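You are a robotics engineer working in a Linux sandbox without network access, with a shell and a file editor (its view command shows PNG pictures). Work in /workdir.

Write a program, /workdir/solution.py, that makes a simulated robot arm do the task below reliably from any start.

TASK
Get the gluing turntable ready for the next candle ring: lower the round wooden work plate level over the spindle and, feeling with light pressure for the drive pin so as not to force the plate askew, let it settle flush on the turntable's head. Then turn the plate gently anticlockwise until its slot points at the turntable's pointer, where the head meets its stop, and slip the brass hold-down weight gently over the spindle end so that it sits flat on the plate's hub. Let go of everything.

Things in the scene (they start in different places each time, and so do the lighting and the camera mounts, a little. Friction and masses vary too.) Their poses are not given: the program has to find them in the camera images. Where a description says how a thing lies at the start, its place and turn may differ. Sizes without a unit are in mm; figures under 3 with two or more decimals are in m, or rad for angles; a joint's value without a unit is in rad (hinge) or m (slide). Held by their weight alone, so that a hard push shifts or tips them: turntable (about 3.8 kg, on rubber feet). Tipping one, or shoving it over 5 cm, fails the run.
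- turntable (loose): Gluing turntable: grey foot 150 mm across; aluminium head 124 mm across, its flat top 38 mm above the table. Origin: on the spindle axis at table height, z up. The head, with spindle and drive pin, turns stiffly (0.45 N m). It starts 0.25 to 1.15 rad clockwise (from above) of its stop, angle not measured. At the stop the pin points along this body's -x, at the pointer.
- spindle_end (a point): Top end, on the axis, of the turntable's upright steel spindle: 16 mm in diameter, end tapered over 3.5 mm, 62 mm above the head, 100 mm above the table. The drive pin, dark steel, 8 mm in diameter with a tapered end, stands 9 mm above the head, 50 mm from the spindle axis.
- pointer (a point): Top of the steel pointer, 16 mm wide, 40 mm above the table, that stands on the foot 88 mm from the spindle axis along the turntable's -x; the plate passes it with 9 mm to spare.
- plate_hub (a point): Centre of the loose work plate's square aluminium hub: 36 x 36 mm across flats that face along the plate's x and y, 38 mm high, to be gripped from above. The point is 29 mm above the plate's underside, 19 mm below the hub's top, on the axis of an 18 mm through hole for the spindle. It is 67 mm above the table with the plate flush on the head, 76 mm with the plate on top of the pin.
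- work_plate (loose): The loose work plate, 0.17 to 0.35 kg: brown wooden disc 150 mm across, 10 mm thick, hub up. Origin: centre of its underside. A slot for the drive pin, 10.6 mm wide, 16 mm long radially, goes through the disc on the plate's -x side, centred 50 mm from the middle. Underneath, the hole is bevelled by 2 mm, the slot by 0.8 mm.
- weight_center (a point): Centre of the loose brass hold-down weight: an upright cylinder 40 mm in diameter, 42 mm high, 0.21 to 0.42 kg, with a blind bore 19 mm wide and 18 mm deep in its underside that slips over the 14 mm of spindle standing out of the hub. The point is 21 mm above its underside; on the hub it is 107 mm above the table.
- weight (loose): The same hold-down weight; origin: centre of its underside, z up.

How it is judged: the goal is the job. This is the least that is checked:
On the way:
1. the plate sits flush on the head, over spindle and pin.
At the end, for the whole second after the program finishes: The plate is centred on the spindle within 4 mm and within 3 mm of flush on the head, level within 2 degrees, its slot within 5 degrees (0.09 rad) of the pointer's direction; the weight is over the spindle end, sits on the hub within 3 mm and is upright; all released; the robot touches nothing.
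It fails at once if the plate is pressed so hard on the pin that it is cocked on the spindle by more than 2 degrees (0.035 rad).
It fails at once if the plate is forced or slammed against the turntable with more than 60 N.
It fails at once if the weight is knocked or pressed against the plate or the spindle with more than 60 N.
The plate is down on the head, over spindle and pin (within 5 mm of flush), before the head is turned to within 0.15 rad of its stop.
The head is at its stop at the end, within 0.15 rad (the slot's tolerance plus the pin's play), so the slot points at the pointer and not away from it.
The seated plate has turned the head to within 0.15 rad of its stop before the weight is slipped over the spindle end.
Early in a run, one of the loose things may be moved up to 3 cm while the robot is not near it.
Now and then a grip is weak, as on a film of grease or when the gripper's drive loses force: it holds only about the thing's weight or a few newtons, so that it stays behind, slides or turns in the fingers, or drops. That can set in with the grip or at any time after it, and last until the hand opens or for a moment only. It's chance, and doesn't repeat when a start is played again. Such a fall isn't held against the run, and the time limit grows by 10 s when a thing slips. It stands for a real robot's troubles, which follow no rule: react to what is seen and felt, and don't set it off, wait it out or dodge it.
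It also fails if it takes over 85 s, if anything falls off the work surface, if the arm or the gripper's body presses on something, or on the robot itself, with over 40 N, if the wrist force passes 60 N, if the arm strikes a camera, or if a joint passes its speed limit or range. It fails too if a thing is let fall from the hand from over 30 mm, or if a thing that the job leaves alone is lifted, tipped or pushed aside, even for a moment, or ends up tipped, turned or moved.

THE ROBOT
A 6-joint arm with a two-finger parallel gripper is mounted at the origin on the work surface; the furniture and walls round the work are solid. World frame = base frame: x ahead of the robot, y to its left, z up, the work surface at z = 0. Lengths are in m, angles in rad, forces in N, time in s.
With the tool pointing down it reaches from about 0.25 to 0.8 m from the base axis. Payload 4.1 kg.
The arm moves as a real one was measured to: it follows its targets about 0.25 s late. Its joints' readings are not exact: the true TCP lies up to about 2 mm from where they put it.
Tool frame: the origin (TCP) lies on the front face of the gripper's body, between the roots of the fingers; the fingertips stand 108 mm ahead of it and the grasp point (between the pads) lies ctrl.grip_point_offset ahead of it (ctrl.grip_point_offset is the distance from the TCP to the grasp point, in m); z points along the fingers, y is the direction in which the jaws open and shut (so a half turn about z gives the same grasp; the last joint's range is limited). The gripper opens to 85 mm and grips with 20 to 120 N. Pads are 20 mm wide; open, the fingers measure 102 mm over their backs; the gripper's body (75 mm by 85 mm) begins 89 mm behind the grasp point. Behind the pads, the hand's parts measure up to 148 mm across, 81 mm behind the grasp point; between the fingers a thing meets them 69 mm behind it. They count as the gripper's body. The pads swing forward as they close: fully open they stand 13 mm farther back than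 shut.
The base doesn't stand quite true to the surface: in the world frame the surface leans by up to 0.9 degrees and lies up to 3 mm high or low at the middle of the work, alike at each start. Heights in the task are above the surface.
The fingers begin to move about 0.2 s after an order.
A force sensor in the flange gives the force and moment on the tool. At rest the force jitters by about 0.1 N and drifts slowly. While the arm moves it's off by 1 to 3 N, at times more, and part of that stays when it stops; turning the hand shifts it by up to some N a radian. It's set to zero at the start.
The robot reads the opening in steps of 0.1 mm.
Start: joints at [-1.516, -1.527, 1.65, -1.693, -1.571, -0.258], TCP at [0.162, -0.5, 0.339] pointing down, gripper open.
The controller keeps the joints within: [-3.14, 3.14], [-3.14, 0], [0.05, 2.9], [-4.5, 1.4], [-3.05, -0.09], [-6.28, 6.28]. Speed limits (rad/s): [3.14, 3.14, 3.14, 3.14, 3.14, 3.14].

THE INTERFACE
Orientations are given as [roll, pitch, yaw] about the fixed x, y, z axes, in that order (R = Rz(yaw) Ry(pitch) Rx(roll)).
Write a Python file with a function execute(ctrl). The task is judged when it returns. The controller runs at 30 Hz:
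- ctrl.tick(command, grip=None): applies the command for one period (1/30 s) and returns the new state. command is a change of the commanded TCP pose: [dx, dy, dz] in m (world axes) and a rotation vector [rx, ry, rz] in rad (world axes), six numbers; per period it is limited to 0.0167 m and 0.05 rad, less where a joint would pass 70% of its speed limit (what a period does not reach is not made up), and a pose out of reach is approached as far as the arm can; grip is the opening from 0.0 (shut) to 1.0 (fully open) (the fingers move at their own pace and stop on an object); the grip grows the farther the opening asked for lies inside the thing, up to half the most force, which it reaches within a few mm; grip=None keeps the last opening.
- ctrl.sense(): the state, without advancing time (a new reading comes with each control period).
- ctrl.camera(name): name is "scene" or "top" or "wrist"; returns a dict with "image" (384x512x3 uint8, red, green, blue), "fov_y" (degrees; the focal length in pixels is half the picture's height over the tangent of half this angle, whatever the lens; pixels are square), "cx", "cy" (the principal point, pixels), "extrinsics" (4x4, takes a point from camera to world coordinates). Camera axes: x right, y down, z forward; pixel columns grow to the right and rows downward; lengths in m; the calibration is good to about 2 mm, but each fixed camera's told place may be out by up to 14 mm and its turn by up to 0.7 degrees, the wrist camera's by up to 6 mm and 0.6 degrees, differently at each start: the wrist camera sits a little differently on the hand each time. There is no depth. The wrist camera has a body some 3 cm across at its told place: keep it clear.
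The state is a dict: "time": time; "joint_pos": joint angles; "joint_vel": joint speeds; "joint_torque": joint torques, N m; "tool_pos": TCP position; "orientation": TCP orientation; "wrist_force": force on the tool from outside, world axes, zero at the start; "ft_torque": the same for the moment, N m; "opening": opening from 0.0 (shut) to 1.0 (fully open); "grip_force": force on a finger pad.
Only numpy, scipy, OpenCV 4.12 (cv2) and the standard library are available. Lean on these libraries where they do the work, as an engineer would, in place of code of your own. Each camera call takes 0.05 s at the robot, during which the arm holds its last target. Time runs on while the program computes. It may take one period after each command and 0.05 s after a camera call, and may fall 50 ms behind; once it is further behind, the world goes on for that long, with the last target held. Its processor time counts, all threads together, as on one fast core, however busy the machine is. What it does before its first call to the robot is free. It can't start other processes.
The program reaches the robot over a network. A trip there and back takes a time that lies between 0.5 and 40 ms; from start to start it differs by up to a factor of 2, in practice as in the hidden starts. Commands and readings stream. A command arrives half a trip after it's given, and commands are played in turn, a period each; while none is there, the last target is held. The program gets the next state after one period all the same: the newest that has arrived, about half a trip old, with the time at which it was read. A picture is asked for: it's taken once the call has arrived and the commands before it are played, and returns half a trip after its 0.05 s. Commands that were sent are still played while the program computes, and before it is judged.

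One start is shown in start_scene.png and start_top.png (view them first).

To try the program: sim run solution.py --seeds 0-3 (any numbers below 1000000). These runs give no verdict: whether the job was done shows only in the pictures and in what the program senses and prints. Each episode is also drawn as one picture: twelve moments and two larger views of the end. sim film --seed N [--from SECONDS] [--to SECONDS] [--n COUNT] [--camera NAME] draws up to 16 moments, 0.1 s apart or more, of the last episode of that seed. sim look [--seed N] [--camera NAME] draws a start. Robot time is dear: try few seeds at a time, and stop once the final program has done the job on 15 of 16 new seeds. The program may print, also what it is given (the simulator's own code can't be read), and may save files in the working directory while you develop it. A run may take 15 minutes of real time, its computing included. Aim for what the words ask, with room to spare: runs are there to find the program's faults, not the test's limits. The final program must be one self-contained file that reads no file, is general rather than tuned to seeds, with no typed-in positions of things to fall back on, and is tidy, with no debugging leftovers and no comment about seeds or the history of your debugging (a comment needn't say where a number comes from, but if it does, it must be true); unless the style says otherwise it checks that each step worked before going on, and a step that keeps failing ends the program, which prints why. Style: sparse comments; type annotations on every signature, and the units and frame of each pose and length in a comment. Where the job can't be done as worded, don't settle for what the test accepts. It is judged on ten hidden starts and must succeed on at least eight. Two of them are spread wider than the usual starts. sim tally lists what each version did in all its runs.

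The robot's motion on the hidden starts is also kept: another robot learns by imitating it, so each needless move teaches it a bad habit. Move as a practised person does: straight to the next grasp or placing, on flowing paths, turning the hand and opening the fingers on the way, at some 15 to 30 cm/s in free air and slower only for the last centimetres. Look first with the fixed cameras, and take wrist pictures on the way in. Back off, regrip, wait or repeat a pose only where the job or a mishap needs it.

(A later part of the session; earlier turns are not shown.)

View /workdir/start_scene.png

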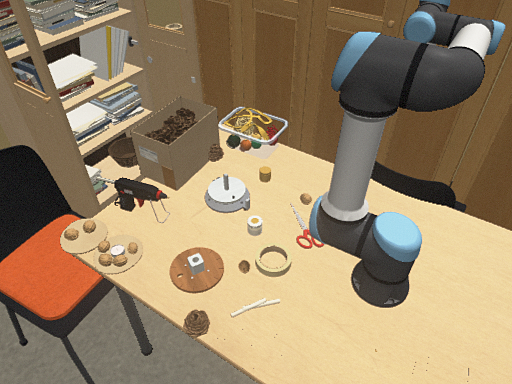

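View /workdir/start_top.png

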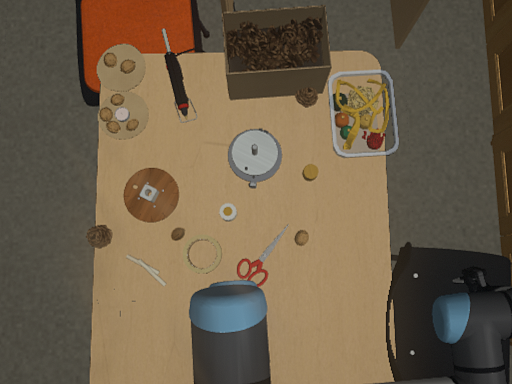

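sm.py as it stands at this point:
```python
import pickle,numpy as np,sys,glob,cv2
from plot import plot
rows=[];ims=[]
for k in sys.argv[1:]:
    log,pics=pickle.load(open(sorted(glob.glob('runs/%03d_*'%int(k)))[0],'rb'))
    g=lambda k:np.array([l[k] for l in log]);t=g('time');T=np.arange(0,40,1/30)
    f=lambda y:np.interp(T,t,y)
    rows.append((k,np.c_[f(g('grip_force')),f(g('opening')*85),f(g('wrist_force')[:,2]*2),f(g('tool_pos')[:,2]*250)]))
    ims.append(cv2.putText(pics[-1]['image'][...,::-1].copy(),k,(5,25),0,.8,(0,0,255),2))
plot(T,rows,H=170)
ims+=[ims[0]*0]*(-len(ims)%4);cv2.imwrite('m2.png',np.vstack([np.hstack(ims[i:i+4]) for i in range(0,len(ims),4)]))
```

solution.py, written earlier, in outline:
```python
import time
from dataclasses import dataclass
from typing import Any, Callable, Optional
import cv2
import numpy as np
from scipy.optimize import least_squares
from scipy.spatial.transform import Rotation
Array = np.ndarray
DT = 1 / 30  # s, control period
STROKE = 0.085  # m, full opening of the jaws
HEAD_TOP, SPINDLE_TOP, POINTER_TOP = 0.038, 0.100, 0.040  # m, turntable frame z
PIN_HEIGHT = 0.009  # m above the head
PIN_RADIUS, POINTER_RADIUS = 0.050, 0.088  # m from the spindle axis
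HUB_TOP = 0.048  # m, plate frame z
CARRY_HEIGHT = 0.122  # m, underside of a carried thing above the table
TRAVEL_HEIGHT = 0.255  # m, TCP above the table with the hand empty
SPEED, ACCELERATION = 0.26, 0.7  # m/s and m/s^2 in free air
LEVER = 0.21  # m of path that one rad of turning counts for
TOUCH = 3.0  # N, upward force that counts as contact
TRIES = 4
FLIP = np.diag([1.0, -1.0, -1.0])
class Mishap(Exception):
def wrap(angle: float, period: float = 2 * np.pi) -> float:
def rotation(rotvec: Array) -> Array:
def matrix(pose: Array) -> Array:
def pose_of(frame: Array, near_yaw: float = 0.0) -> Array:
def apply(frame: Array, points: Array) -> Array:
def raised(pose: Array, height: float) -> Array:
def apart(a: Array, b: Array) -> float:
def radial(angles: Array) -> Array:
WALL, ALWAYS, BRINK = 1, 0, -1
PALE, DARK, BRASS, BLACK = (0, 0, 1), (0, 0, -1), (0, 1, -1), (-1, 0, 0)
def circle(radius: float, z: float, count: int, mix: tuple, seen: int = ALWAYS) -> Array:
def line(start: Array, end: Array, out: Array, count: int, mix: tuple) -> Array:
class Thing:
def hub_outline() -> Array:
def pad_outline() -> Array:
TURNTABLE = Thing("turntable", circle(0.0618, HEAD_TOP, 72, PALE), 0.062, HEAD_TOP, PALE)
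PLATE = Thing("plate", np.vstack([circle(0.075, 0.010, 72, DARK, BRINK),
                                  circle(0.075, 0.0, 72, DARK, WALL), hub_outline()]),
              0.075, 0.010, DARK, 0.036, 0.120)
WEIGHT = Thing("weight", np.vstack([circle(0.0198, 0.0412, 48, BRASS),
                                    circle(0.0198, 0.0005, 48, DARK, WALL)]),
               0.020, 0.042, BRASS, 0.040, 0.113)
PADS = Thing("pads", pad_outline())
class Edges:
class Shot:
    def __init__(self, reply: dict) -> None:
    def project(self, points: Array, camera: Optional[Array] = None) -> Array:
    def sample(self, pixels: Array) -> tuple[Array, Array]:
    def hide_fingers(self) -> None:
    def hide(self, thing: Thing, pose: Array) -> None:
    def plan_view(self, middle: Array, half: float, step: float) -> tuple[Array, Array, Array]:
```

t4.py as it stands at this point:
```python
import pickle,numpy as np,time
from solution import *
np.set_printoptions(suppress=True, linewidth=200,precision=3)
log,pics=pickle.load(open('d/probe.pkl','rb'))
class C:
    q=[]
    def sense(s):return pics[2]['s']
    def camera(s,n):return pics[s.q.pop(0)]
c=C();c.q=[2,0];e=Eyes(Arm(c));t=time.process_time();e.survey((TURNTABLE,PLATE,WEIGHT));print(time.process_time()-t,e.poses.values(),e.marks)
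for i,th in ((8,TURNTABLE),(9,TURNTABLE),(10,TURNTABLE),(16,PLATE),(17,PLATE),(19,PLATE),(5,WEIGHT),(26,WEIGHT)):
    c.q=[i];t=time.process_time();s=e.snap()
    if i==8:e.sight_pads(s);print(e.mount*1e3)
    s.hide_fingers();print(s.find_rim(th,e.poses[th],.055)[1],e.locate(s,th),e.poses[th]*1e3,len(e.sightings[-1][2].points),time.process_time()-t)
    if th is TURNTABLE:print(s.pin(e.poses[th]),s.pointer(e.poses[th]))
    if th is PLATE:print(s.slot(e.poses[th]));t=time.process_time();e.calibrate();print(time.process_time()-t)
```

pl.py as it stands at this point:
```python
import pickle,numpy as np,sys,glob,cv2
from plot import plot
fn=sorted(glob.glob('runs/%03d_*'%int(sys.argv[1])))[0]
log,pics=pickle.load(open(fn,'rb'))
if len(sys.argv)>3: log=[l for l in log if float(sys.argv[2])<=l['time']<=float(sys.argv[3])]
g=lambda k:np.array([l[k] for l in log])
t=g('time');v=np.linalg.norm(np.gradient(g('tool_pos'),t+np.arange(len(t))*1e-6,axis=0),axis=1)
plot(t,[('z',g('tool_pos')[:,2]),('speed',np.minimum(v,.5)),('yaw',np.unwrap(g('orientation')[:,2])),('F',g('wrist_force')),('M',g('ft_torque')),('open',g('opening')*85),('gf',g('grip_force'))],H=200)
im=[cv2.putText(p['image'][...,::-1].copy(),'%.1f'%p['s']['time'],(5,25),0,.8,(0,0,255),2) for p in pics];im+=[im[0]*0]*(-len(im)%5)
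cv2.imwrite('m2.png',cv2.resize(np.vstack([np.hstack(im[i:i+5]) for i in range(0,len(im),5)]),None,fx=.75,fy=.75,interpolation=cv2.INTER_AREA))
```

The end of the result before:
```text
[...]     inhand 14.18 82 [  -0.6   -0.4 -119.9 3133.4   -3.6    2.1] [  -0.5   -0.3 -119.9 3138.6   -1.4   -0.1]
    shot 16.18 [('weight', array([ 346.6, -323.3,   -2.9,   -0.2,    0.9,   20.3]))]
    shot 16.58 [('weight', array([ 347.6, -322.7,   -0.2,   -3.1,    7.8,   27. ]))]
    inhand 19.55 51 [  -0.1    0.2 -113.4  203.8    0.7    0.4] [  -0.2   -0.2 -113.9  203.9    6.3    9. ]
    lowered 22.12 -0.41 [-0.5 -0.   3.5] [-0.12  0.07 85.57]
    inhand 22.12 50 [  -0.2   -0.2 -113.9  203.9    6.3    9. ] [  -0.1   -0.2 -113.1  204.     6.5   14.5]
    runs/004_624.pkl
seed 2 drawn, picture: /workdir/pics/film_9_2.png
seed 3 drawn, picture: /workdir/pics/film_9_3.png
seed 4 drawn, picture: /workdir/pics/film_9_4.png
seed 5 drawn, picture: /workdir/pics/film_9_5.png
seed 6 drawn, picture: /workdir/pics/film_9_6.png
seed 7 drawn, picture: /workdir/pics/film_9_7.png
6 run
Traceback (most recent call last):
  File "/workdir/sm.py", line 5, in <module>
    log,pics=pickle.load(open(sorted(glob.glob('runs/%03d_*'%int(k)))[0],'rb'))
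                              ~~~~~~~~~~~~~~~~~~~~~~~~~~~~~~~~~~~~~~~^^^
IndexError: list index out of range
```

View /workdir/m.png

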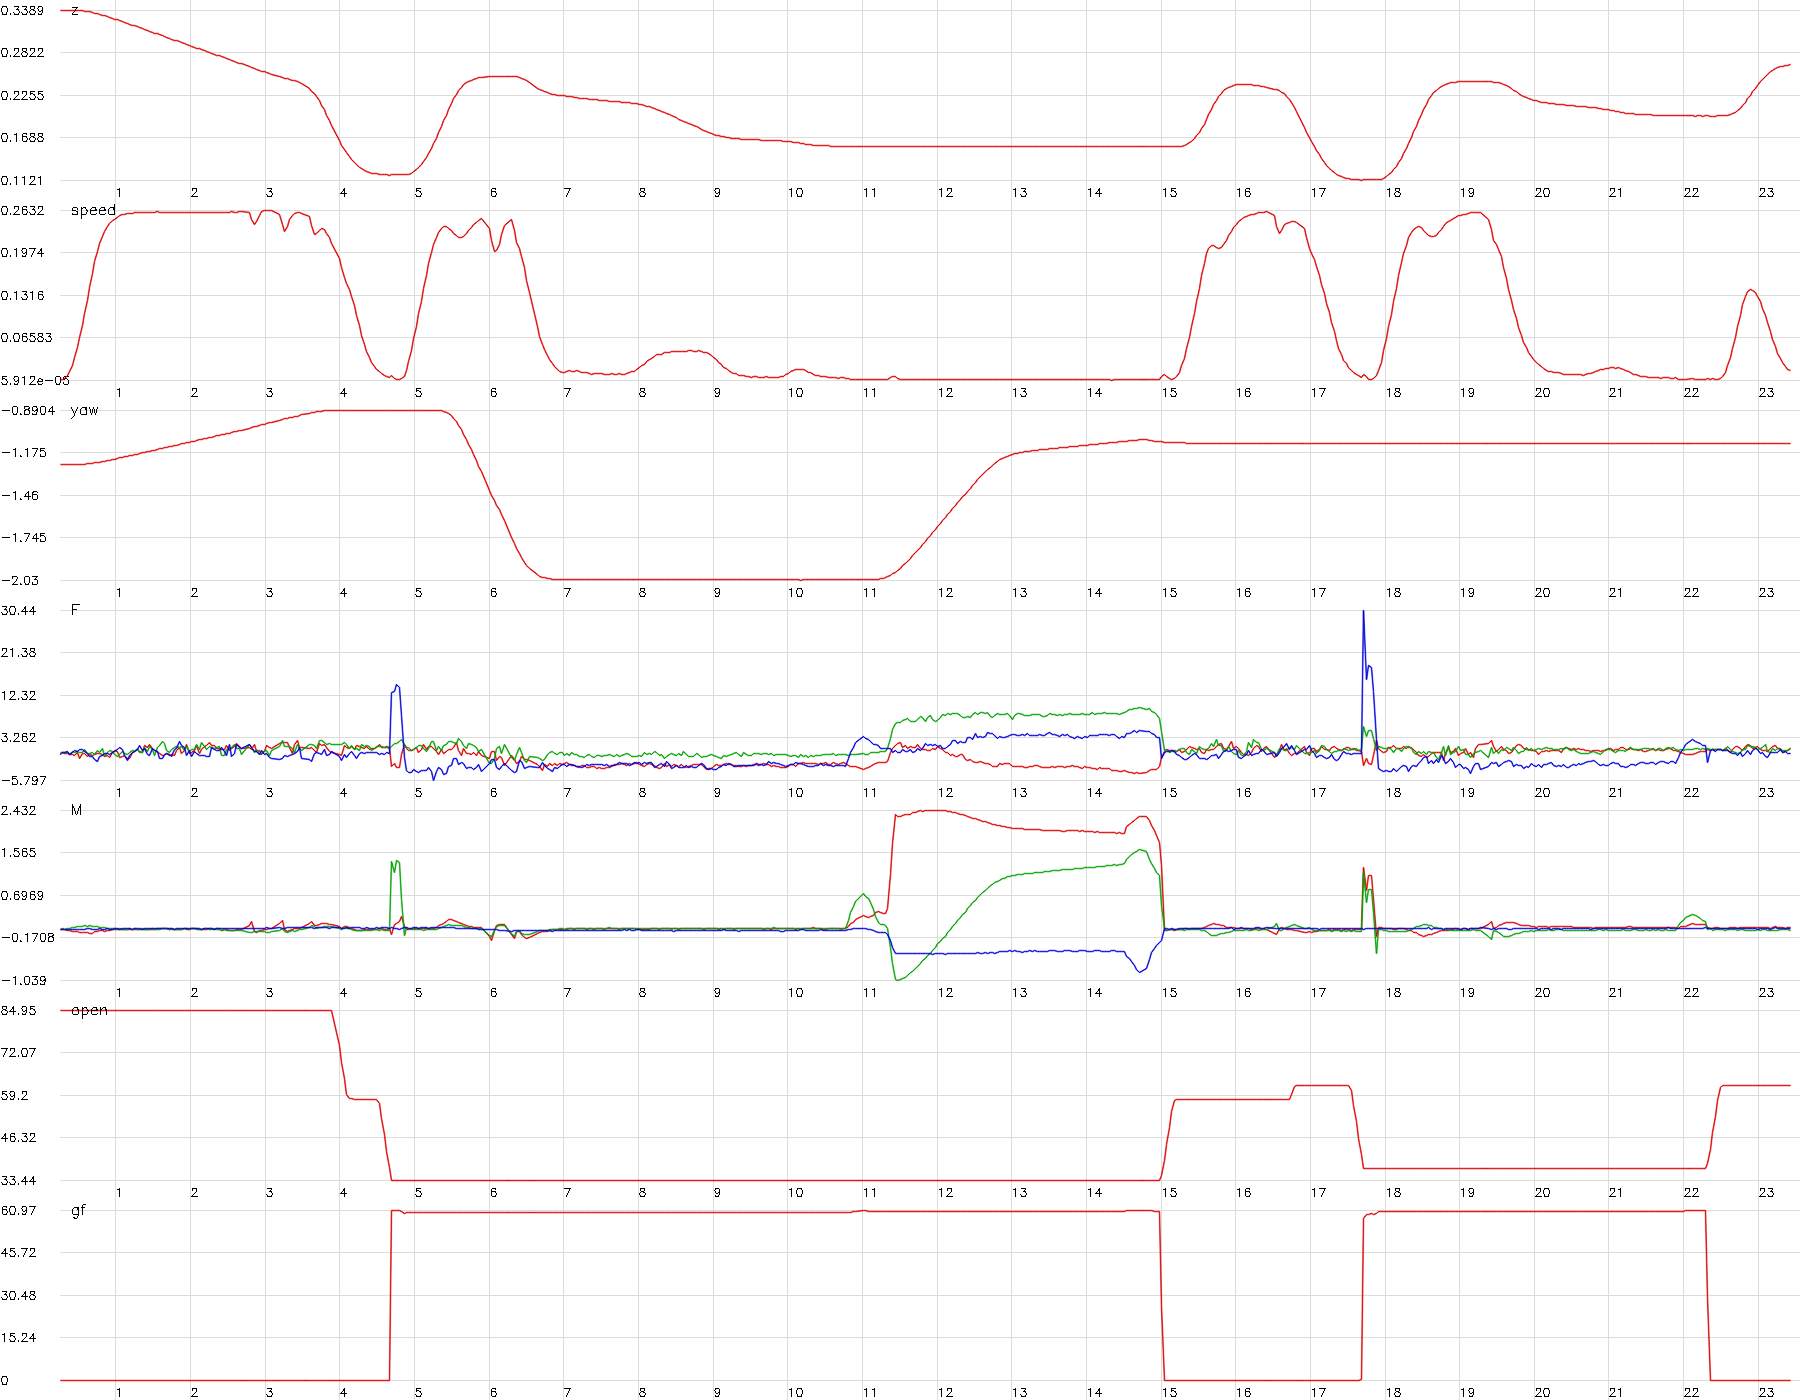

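```bash
cd /workdir; sim film --seed 3 --from 3.0 --to 4.5 --n 12 --camera wrist; sim film --seed 4 --from 15.2 --to 16.3 --n 12 --camera wrist; ls -t pics | head -3
```

```text
picture: /workdir/pics/part_0_3.png
picture: /workdir/pics/part_1_4.png
part_1_4.png
part_0_3.png
film_9_7.png
```

View /workdir/pics/part_0_3.png

View /workdir/pics/part_1_4.png

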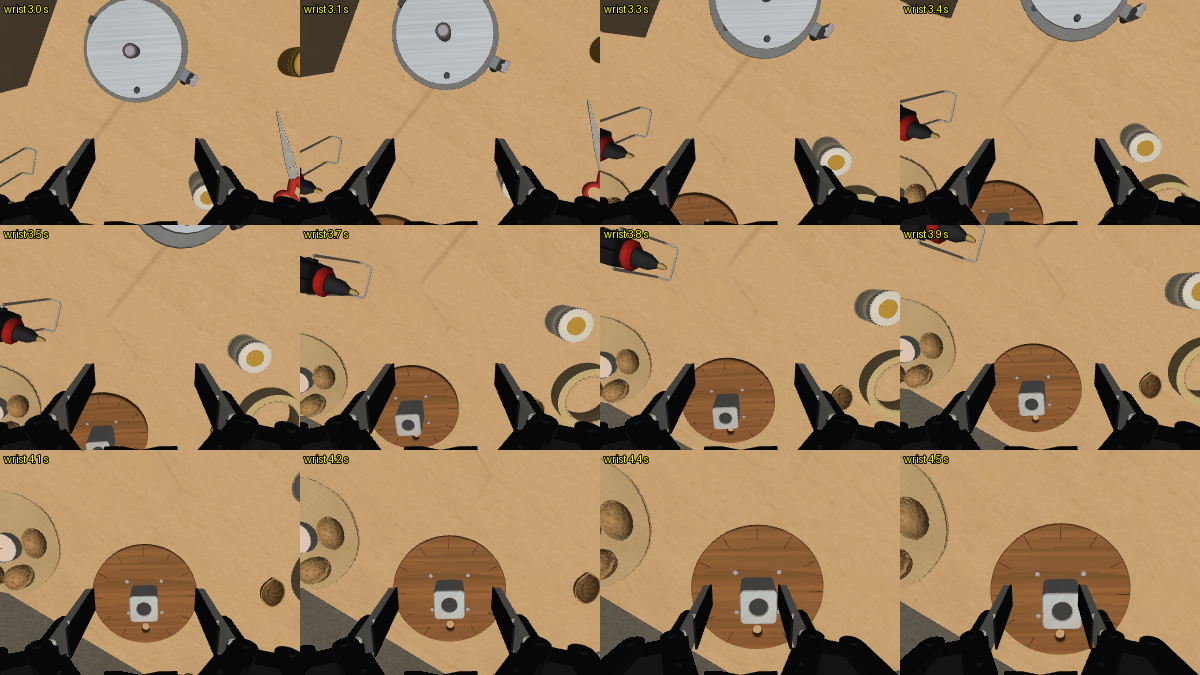

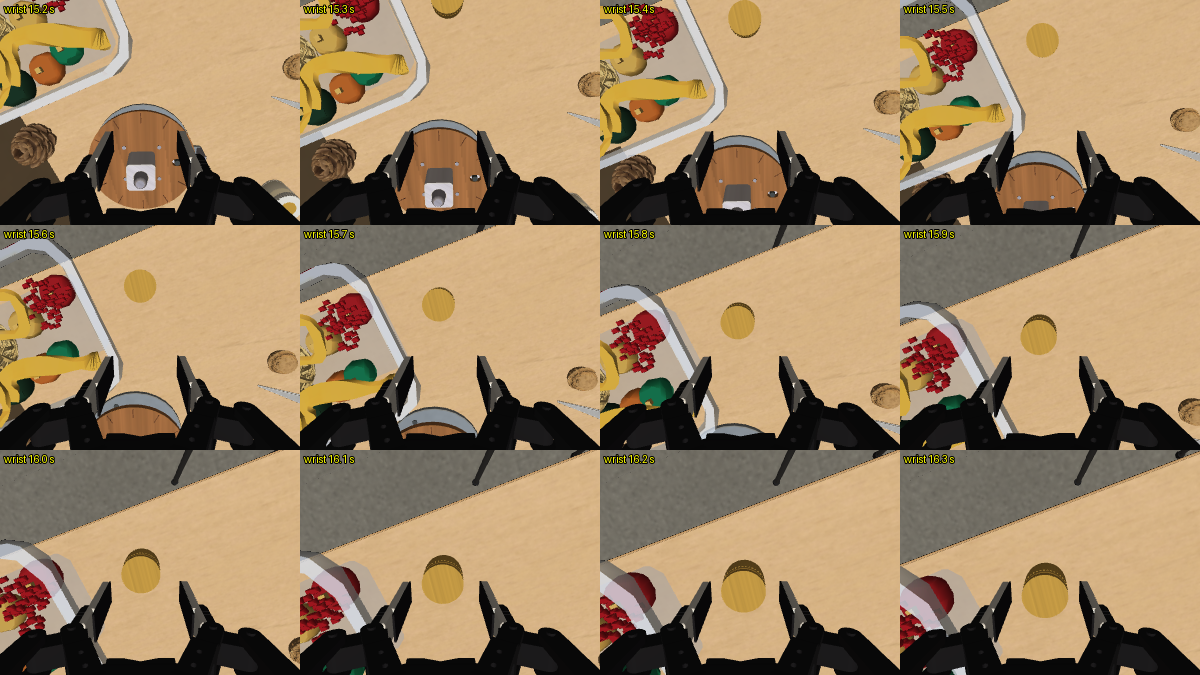

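```bash
cd /workdir; python3 - <<'E'
import pickle,cv2,numpy as np
from solution import *
log,pics=pickle.load(open('d/probe.pkl','rb'))
a,b=Shot(pics[0]),Shot(pics[1]);o=[]
for z in (.04,.06,.08,.10,.12,.16):
    A=a.plan_view(np.array([.6,-.15,z]),.3,.001)[1];B=b.plan_view(np.array([.6,-.15,z]),.3,.001)[1]
    o.append(cv2.putText(np.dstack([A[...,2],A[...,2],B[...,2]*.8])[::-1,::-1].astype('u1').copy(),str(z),(5,25),0,.8,(0,255,0),2))
cv2.imwrite('m.png',np.vstack([np.hstack(o[:3]),np.hstack(o[3:])]))
E
cat > replay.py <<'E'
# replays a recorded run's pictures through Eyes
import pickle,numpy as np,sys,glob
from solution import *
np.set_printoptions(suppress=True, linewidth=200,precision=1)
def load(k): return pickle.load(open(sorted(glob.glob('runs/%03d_*'%int(k)))[0],'rb'))
class C:
    def __init__(s,pics):s.p=pics;s.i=0
    def sense(s):return s.p[0]['s']
    def camera(s,n):s.i+=1;return s.p[s.i-1]
E
cat > t5.py <<'E'
from replay import *
ims=[]
for k in range(5):
    log,pics=load(k);c=C(pics);e=Eyes(Arm(c));e.survey((TURNTABLE,PLATE,WEIGHT));print('run',k)
    while True:
        s=e.snap();p=pics[c.i-1]
        if p['s']['grip_force']>5:break
        e.sight_pads(s);ed=e.sightings[-1][2];r=s.misfit(ed,e.hand(s));print(' pads',e.mount*1e3,len(r),(abs(r)<.5).sum())
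        if c.i==3:
            im=p['image'][...,::-1].copy()
            for u in s.project(apply(e.hand(s),ed.points)):cv2.circle(im,tuple(u.round().astype(int)),1,(0,0,255))
            ims.append(im)
        e.mount*=0
cv2.imwrite('m2.png',np.vstack([np.hstack(ims[:3]),np.hstack(ims[2:])]))
E
python3 t5.py
```

View /workdir/m.png

View /workdir/m2.png

```text
run 0
 pads [ 4.6 -2.4 -2.2  0.3  0.6  4.4] 48 48
 pads [ 4.6 -2.4 -2.3  0.2  1.1  6.4] 48 44
 pads [ 4.5 -2.4 -2.1  0.3  0.6  3.8] 48 48
 pads [ 4.6 -2.4 -2.1  0.4  0.6  4.7] 48 48
run 1
 pads [-1.2  4.7 -3.3 -0.9  0.1 -2.9] 48 47
 pads [-1.1  4.8 -3.3 -0.7 -0.3 -3.5] 48 48
 pads [-1.2  4.7 -3.3 -0.8 -0.2 -4.5] 48 48
 pads [-1.1  4.9 -3.3 -0.7 -0.1 -2.8] 48 48
run 2
 pads [-0.7 -3.9 -4.1 -0.1 -0.9 -6.6] 48 48
 pads [-0.7 -4.1 -4.1 -0.2 -0.8 -6.9] 48 47
 pads [-0.7 -4.  -4.2 -0.3 -1.  -5.9] 48 48
 pads [-0.7 -3.9 -4.1 -0.1 -1.  -7. ] 48 48
run 3
 pads [-0.7 -3.9  1.1  0.6  1.5 34.1] 45 40
 pads [-1.3 -1.3  2.1  0.3  0.3  4.4] 48 47
 pads [-1.3 -1.2  2.   0.6  0.6  5.2] 48 48
 pads [-1.3 -1.2  1.9  0.5  0.4  5.2] 48 48
run 4
 pads [ 2.1 -0.6 -0.8  0.5 -0.4  4. ] 48 48
 pads [ 2.  -0.6 -0.8  0.5 -0.3  3.7] 48 48
 pads [ 2.1 -0.5 -0.8  0.4 -0.4  4.3] 48 48
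 pads [ 2.2 -0.5 -0.8  0.3 -0.6  4.9] 48 48
```

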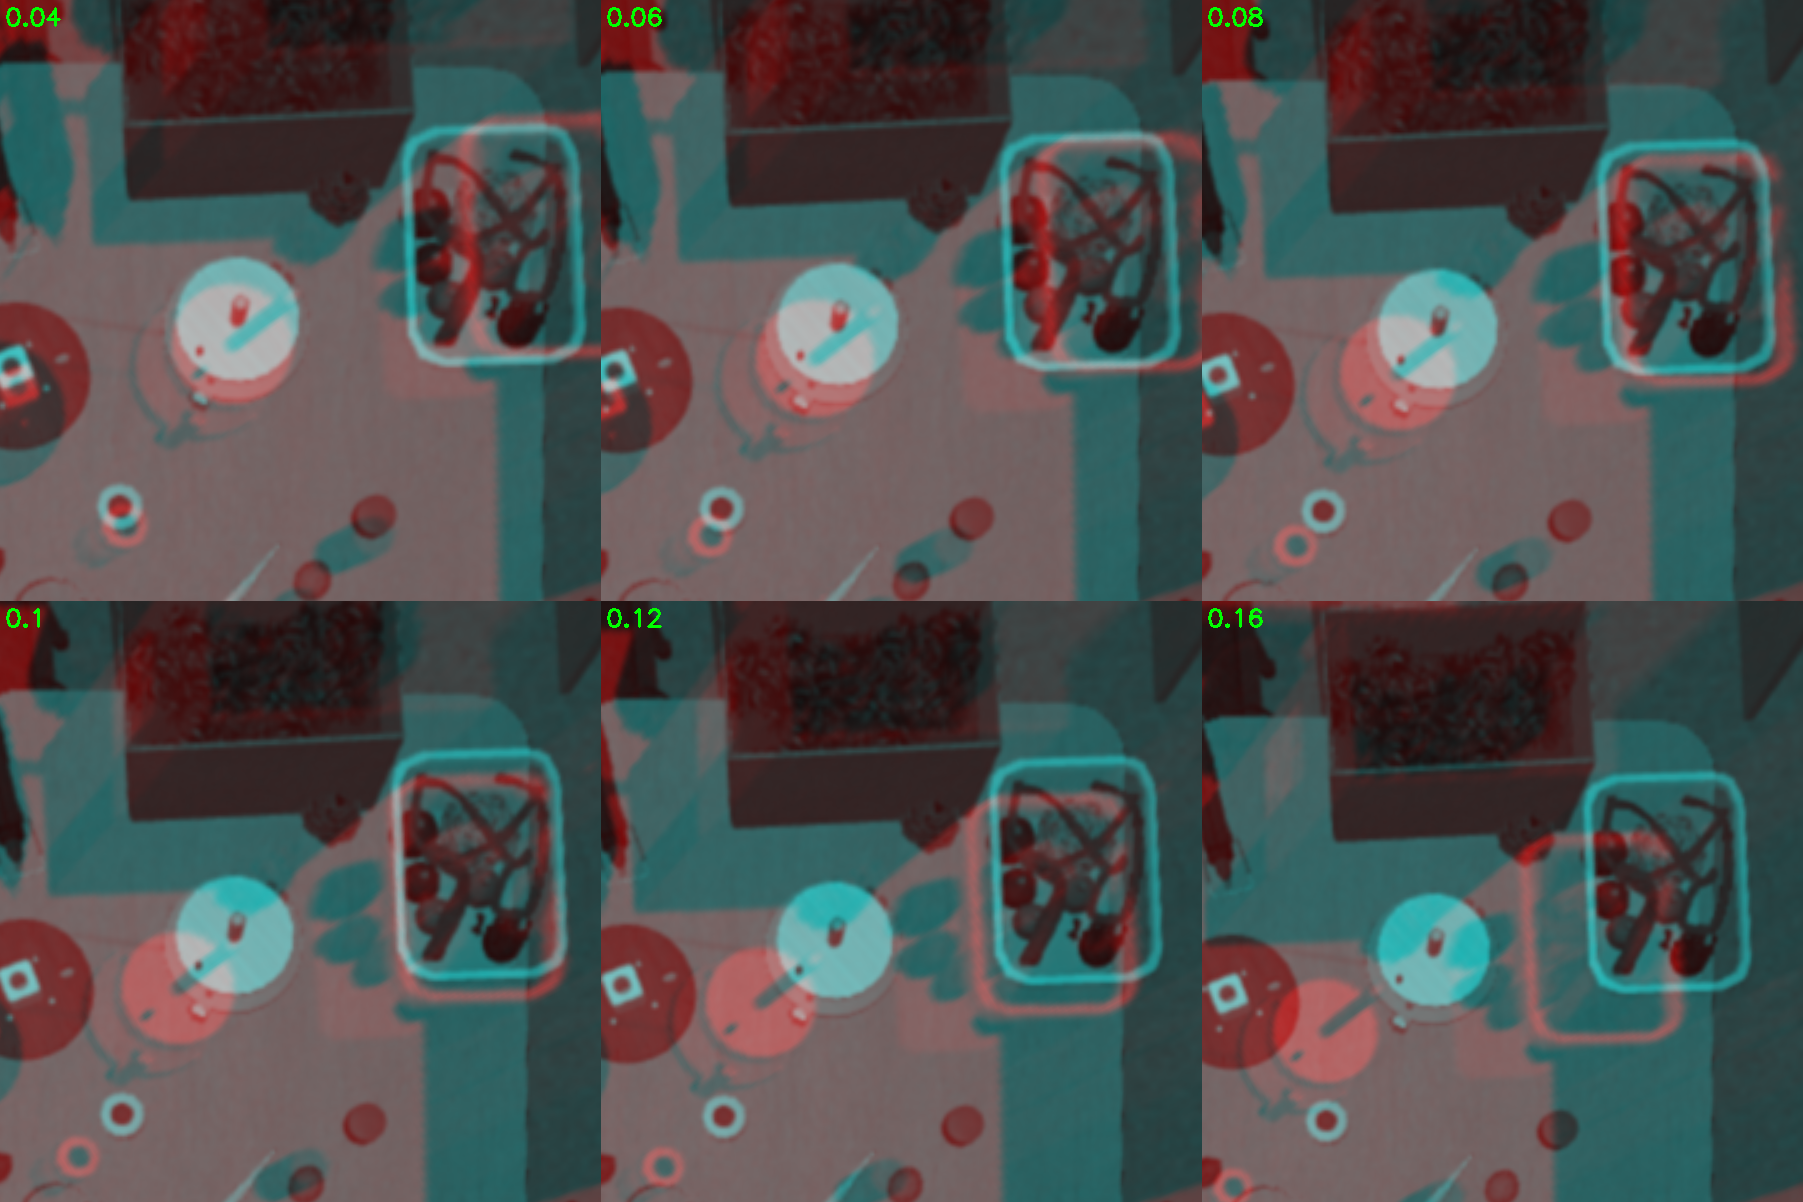

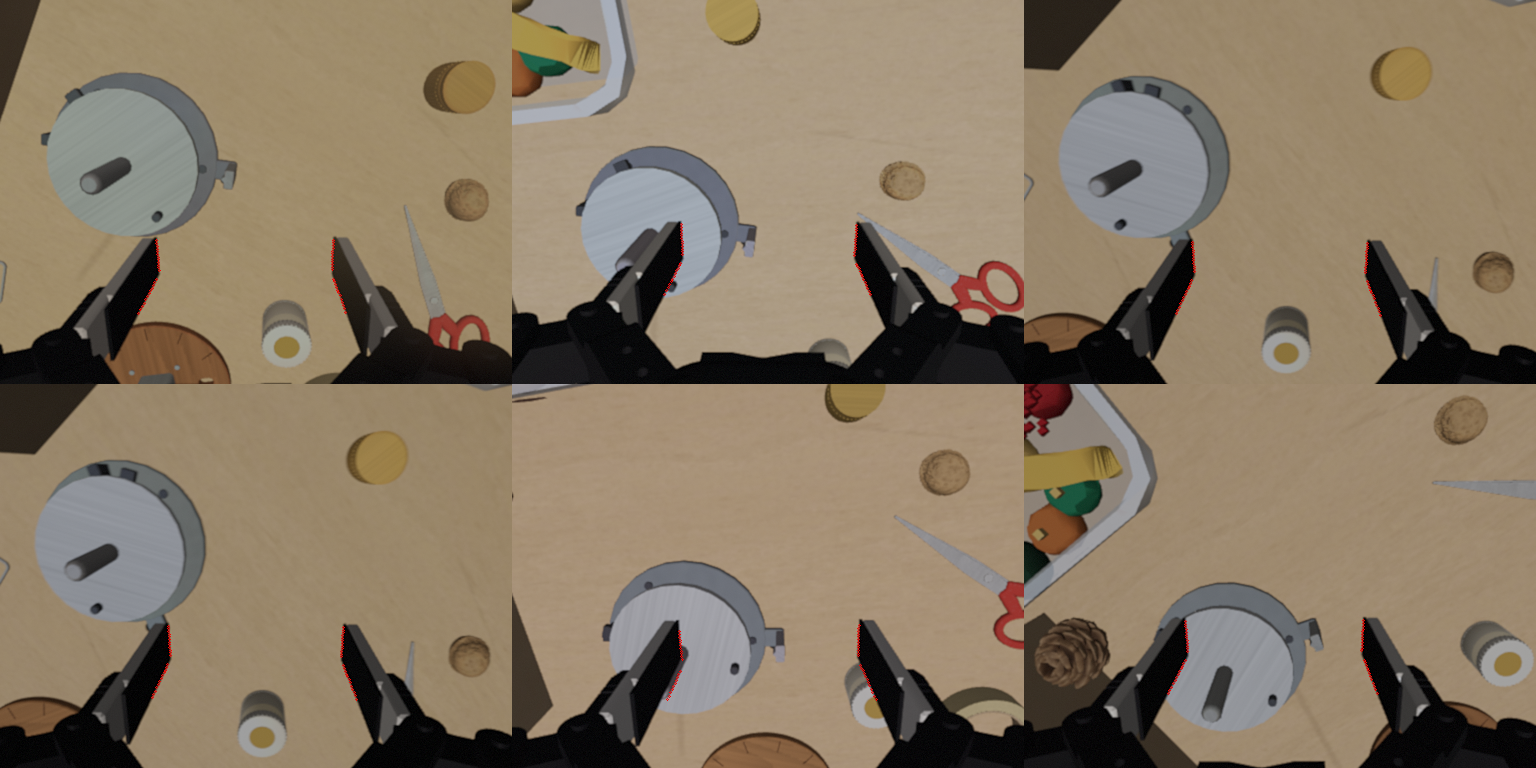

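```bash
cd /workdir; sim film --seed 3 --from 3.4 --to 4.5 --n 12 --camera scene; python3 sm.py 1 2 3 4
```

View /workdir/pics/part_2_3.png

View /workdir/m.png

```text
picture: /workdir/pics/part_2_3.png
```

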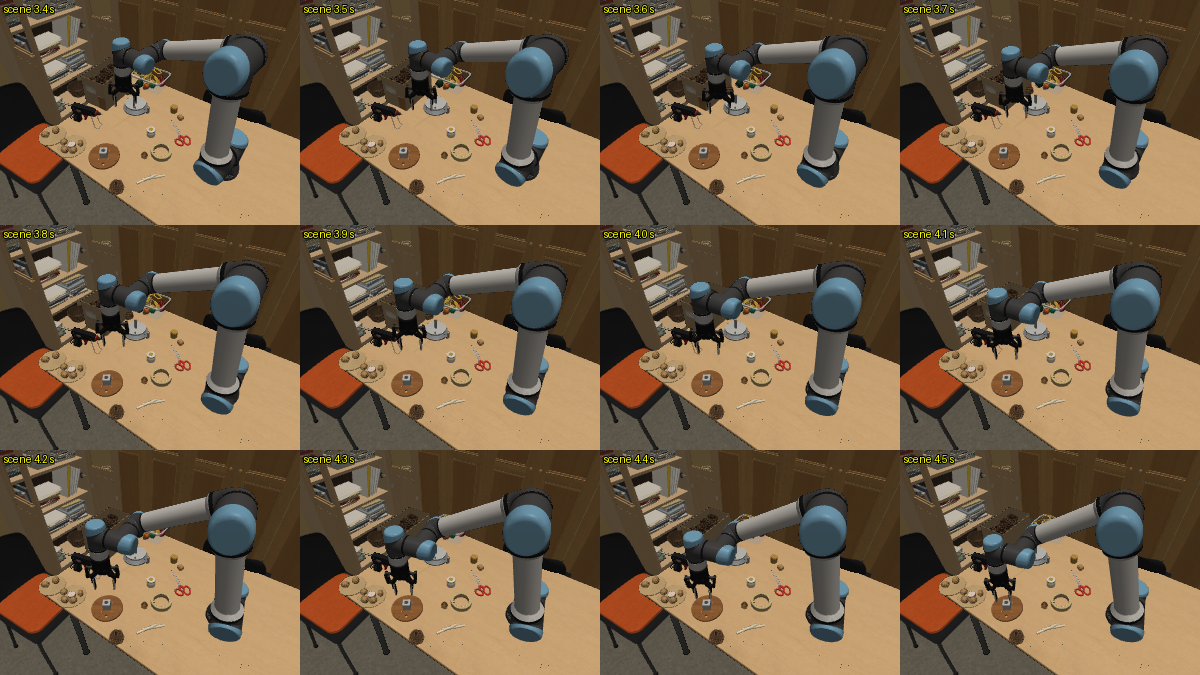

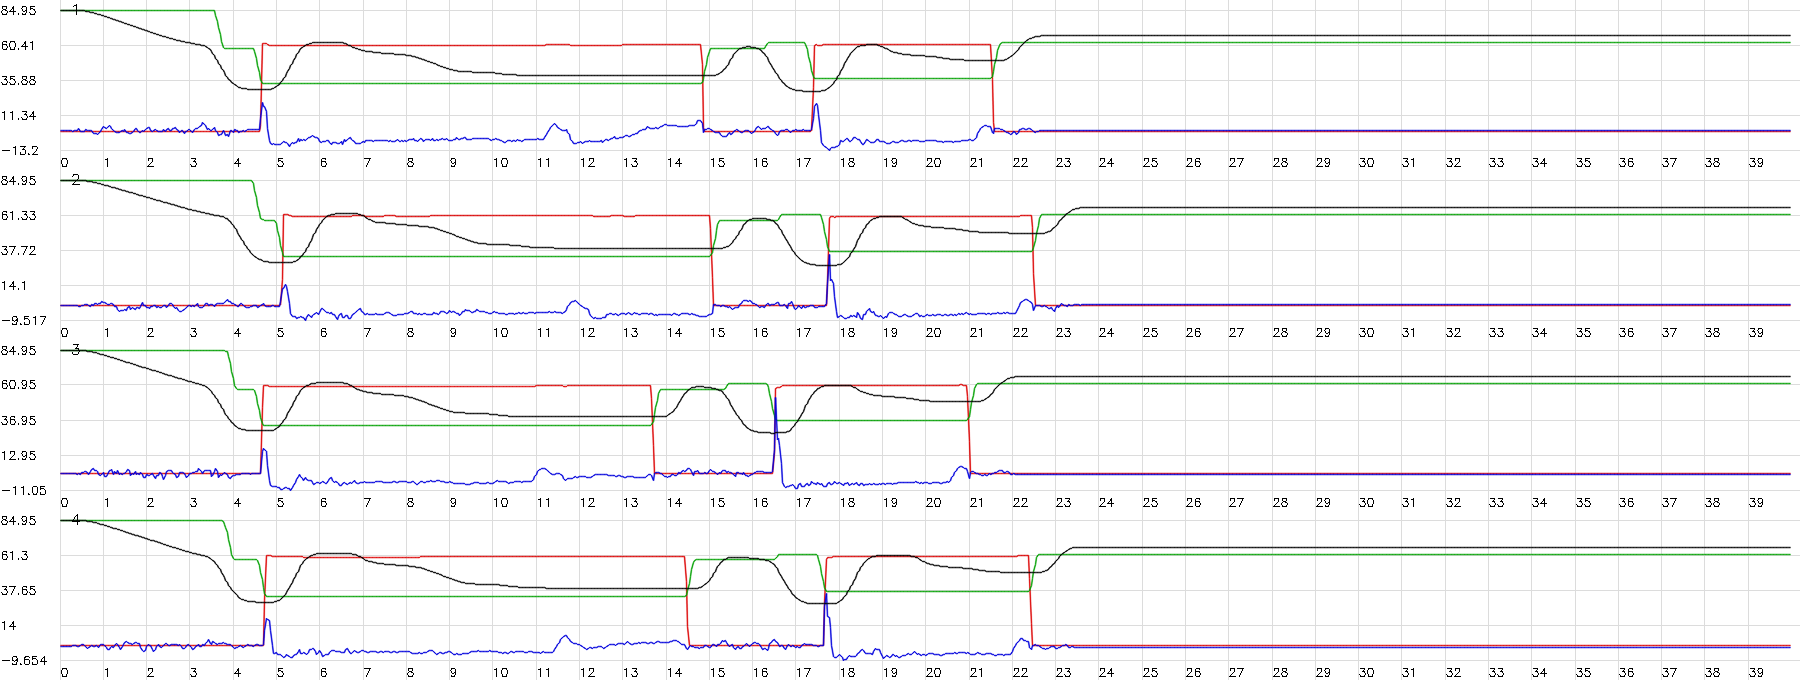

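```bash
cd /workdir; cat > t6.py <<'E'
from replay import *
log,pics=load(2);c=C(pics);e=Eyes(Arm(c));c.i=2;s=e.snap();e.sight_pads(s)
ims=[]
for i in (7,8,9,11,-3,-2):
    c.i=i%len(pics);s=e.snap();s.hide_fingers();h=e.hand(s);th=PLATE if i>0 else WEIGHT
    p=pose_of(h@matrix(np.array([0,0,-th.hold,0,0,0.])))
    p,ed=e.fit(s,th,p,np.array([0.002, 0.002, 0.002, 0.03, 0.003, 0.003]),(8,3,2));print(pose_of(np.linalg.inv(h)@matrix(p))*1e3,len(ed.points))
    ed=s.edges(th,matrix(p),2);r=s.misfit(ed,matrix(p))
    im=cv2.resize(pics[i]['image'][60:384,80:440,::-1],None,fx=1.8,fy=1.8,interpolation=cv2.INTER_CUBIC)
    for u,n,x in zip((s.project(apply(matrix(p),ed.points))-[80,60])*1.8,ed.normals,r):
        cv2.circle(im,tuple(u.astype(int)),1,(0,255,0));cv2.line(im,tuple(u.astype(int)),tuple((u-n*x*30).astype(int)),(0,0,255))
    ims.append(im)
cv2.imwrite('m.png',np.vstack([np.hstack(ims[:3]),np.hstack(ims[3:])]))
E
python3 t6.py
```

View /workdir/m.png

```text
[  -0.2    0.1 -119.2   12.5   -2.1    5.6] 92
[  -0.1    0.1 -119.1   10.9   -1.6    4.7] 94
[  -0.2    0.1 -119.     9.4   -1.4    6.7] 87
[  -2.6    2.2 -121.     0.    -0.1    0.1] 3
[   2.5    0.3 -112.3    0.     2.5   -1.7] 51
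[   2.7    0.3 -111.4   -0.     3.     1.1] 48
```

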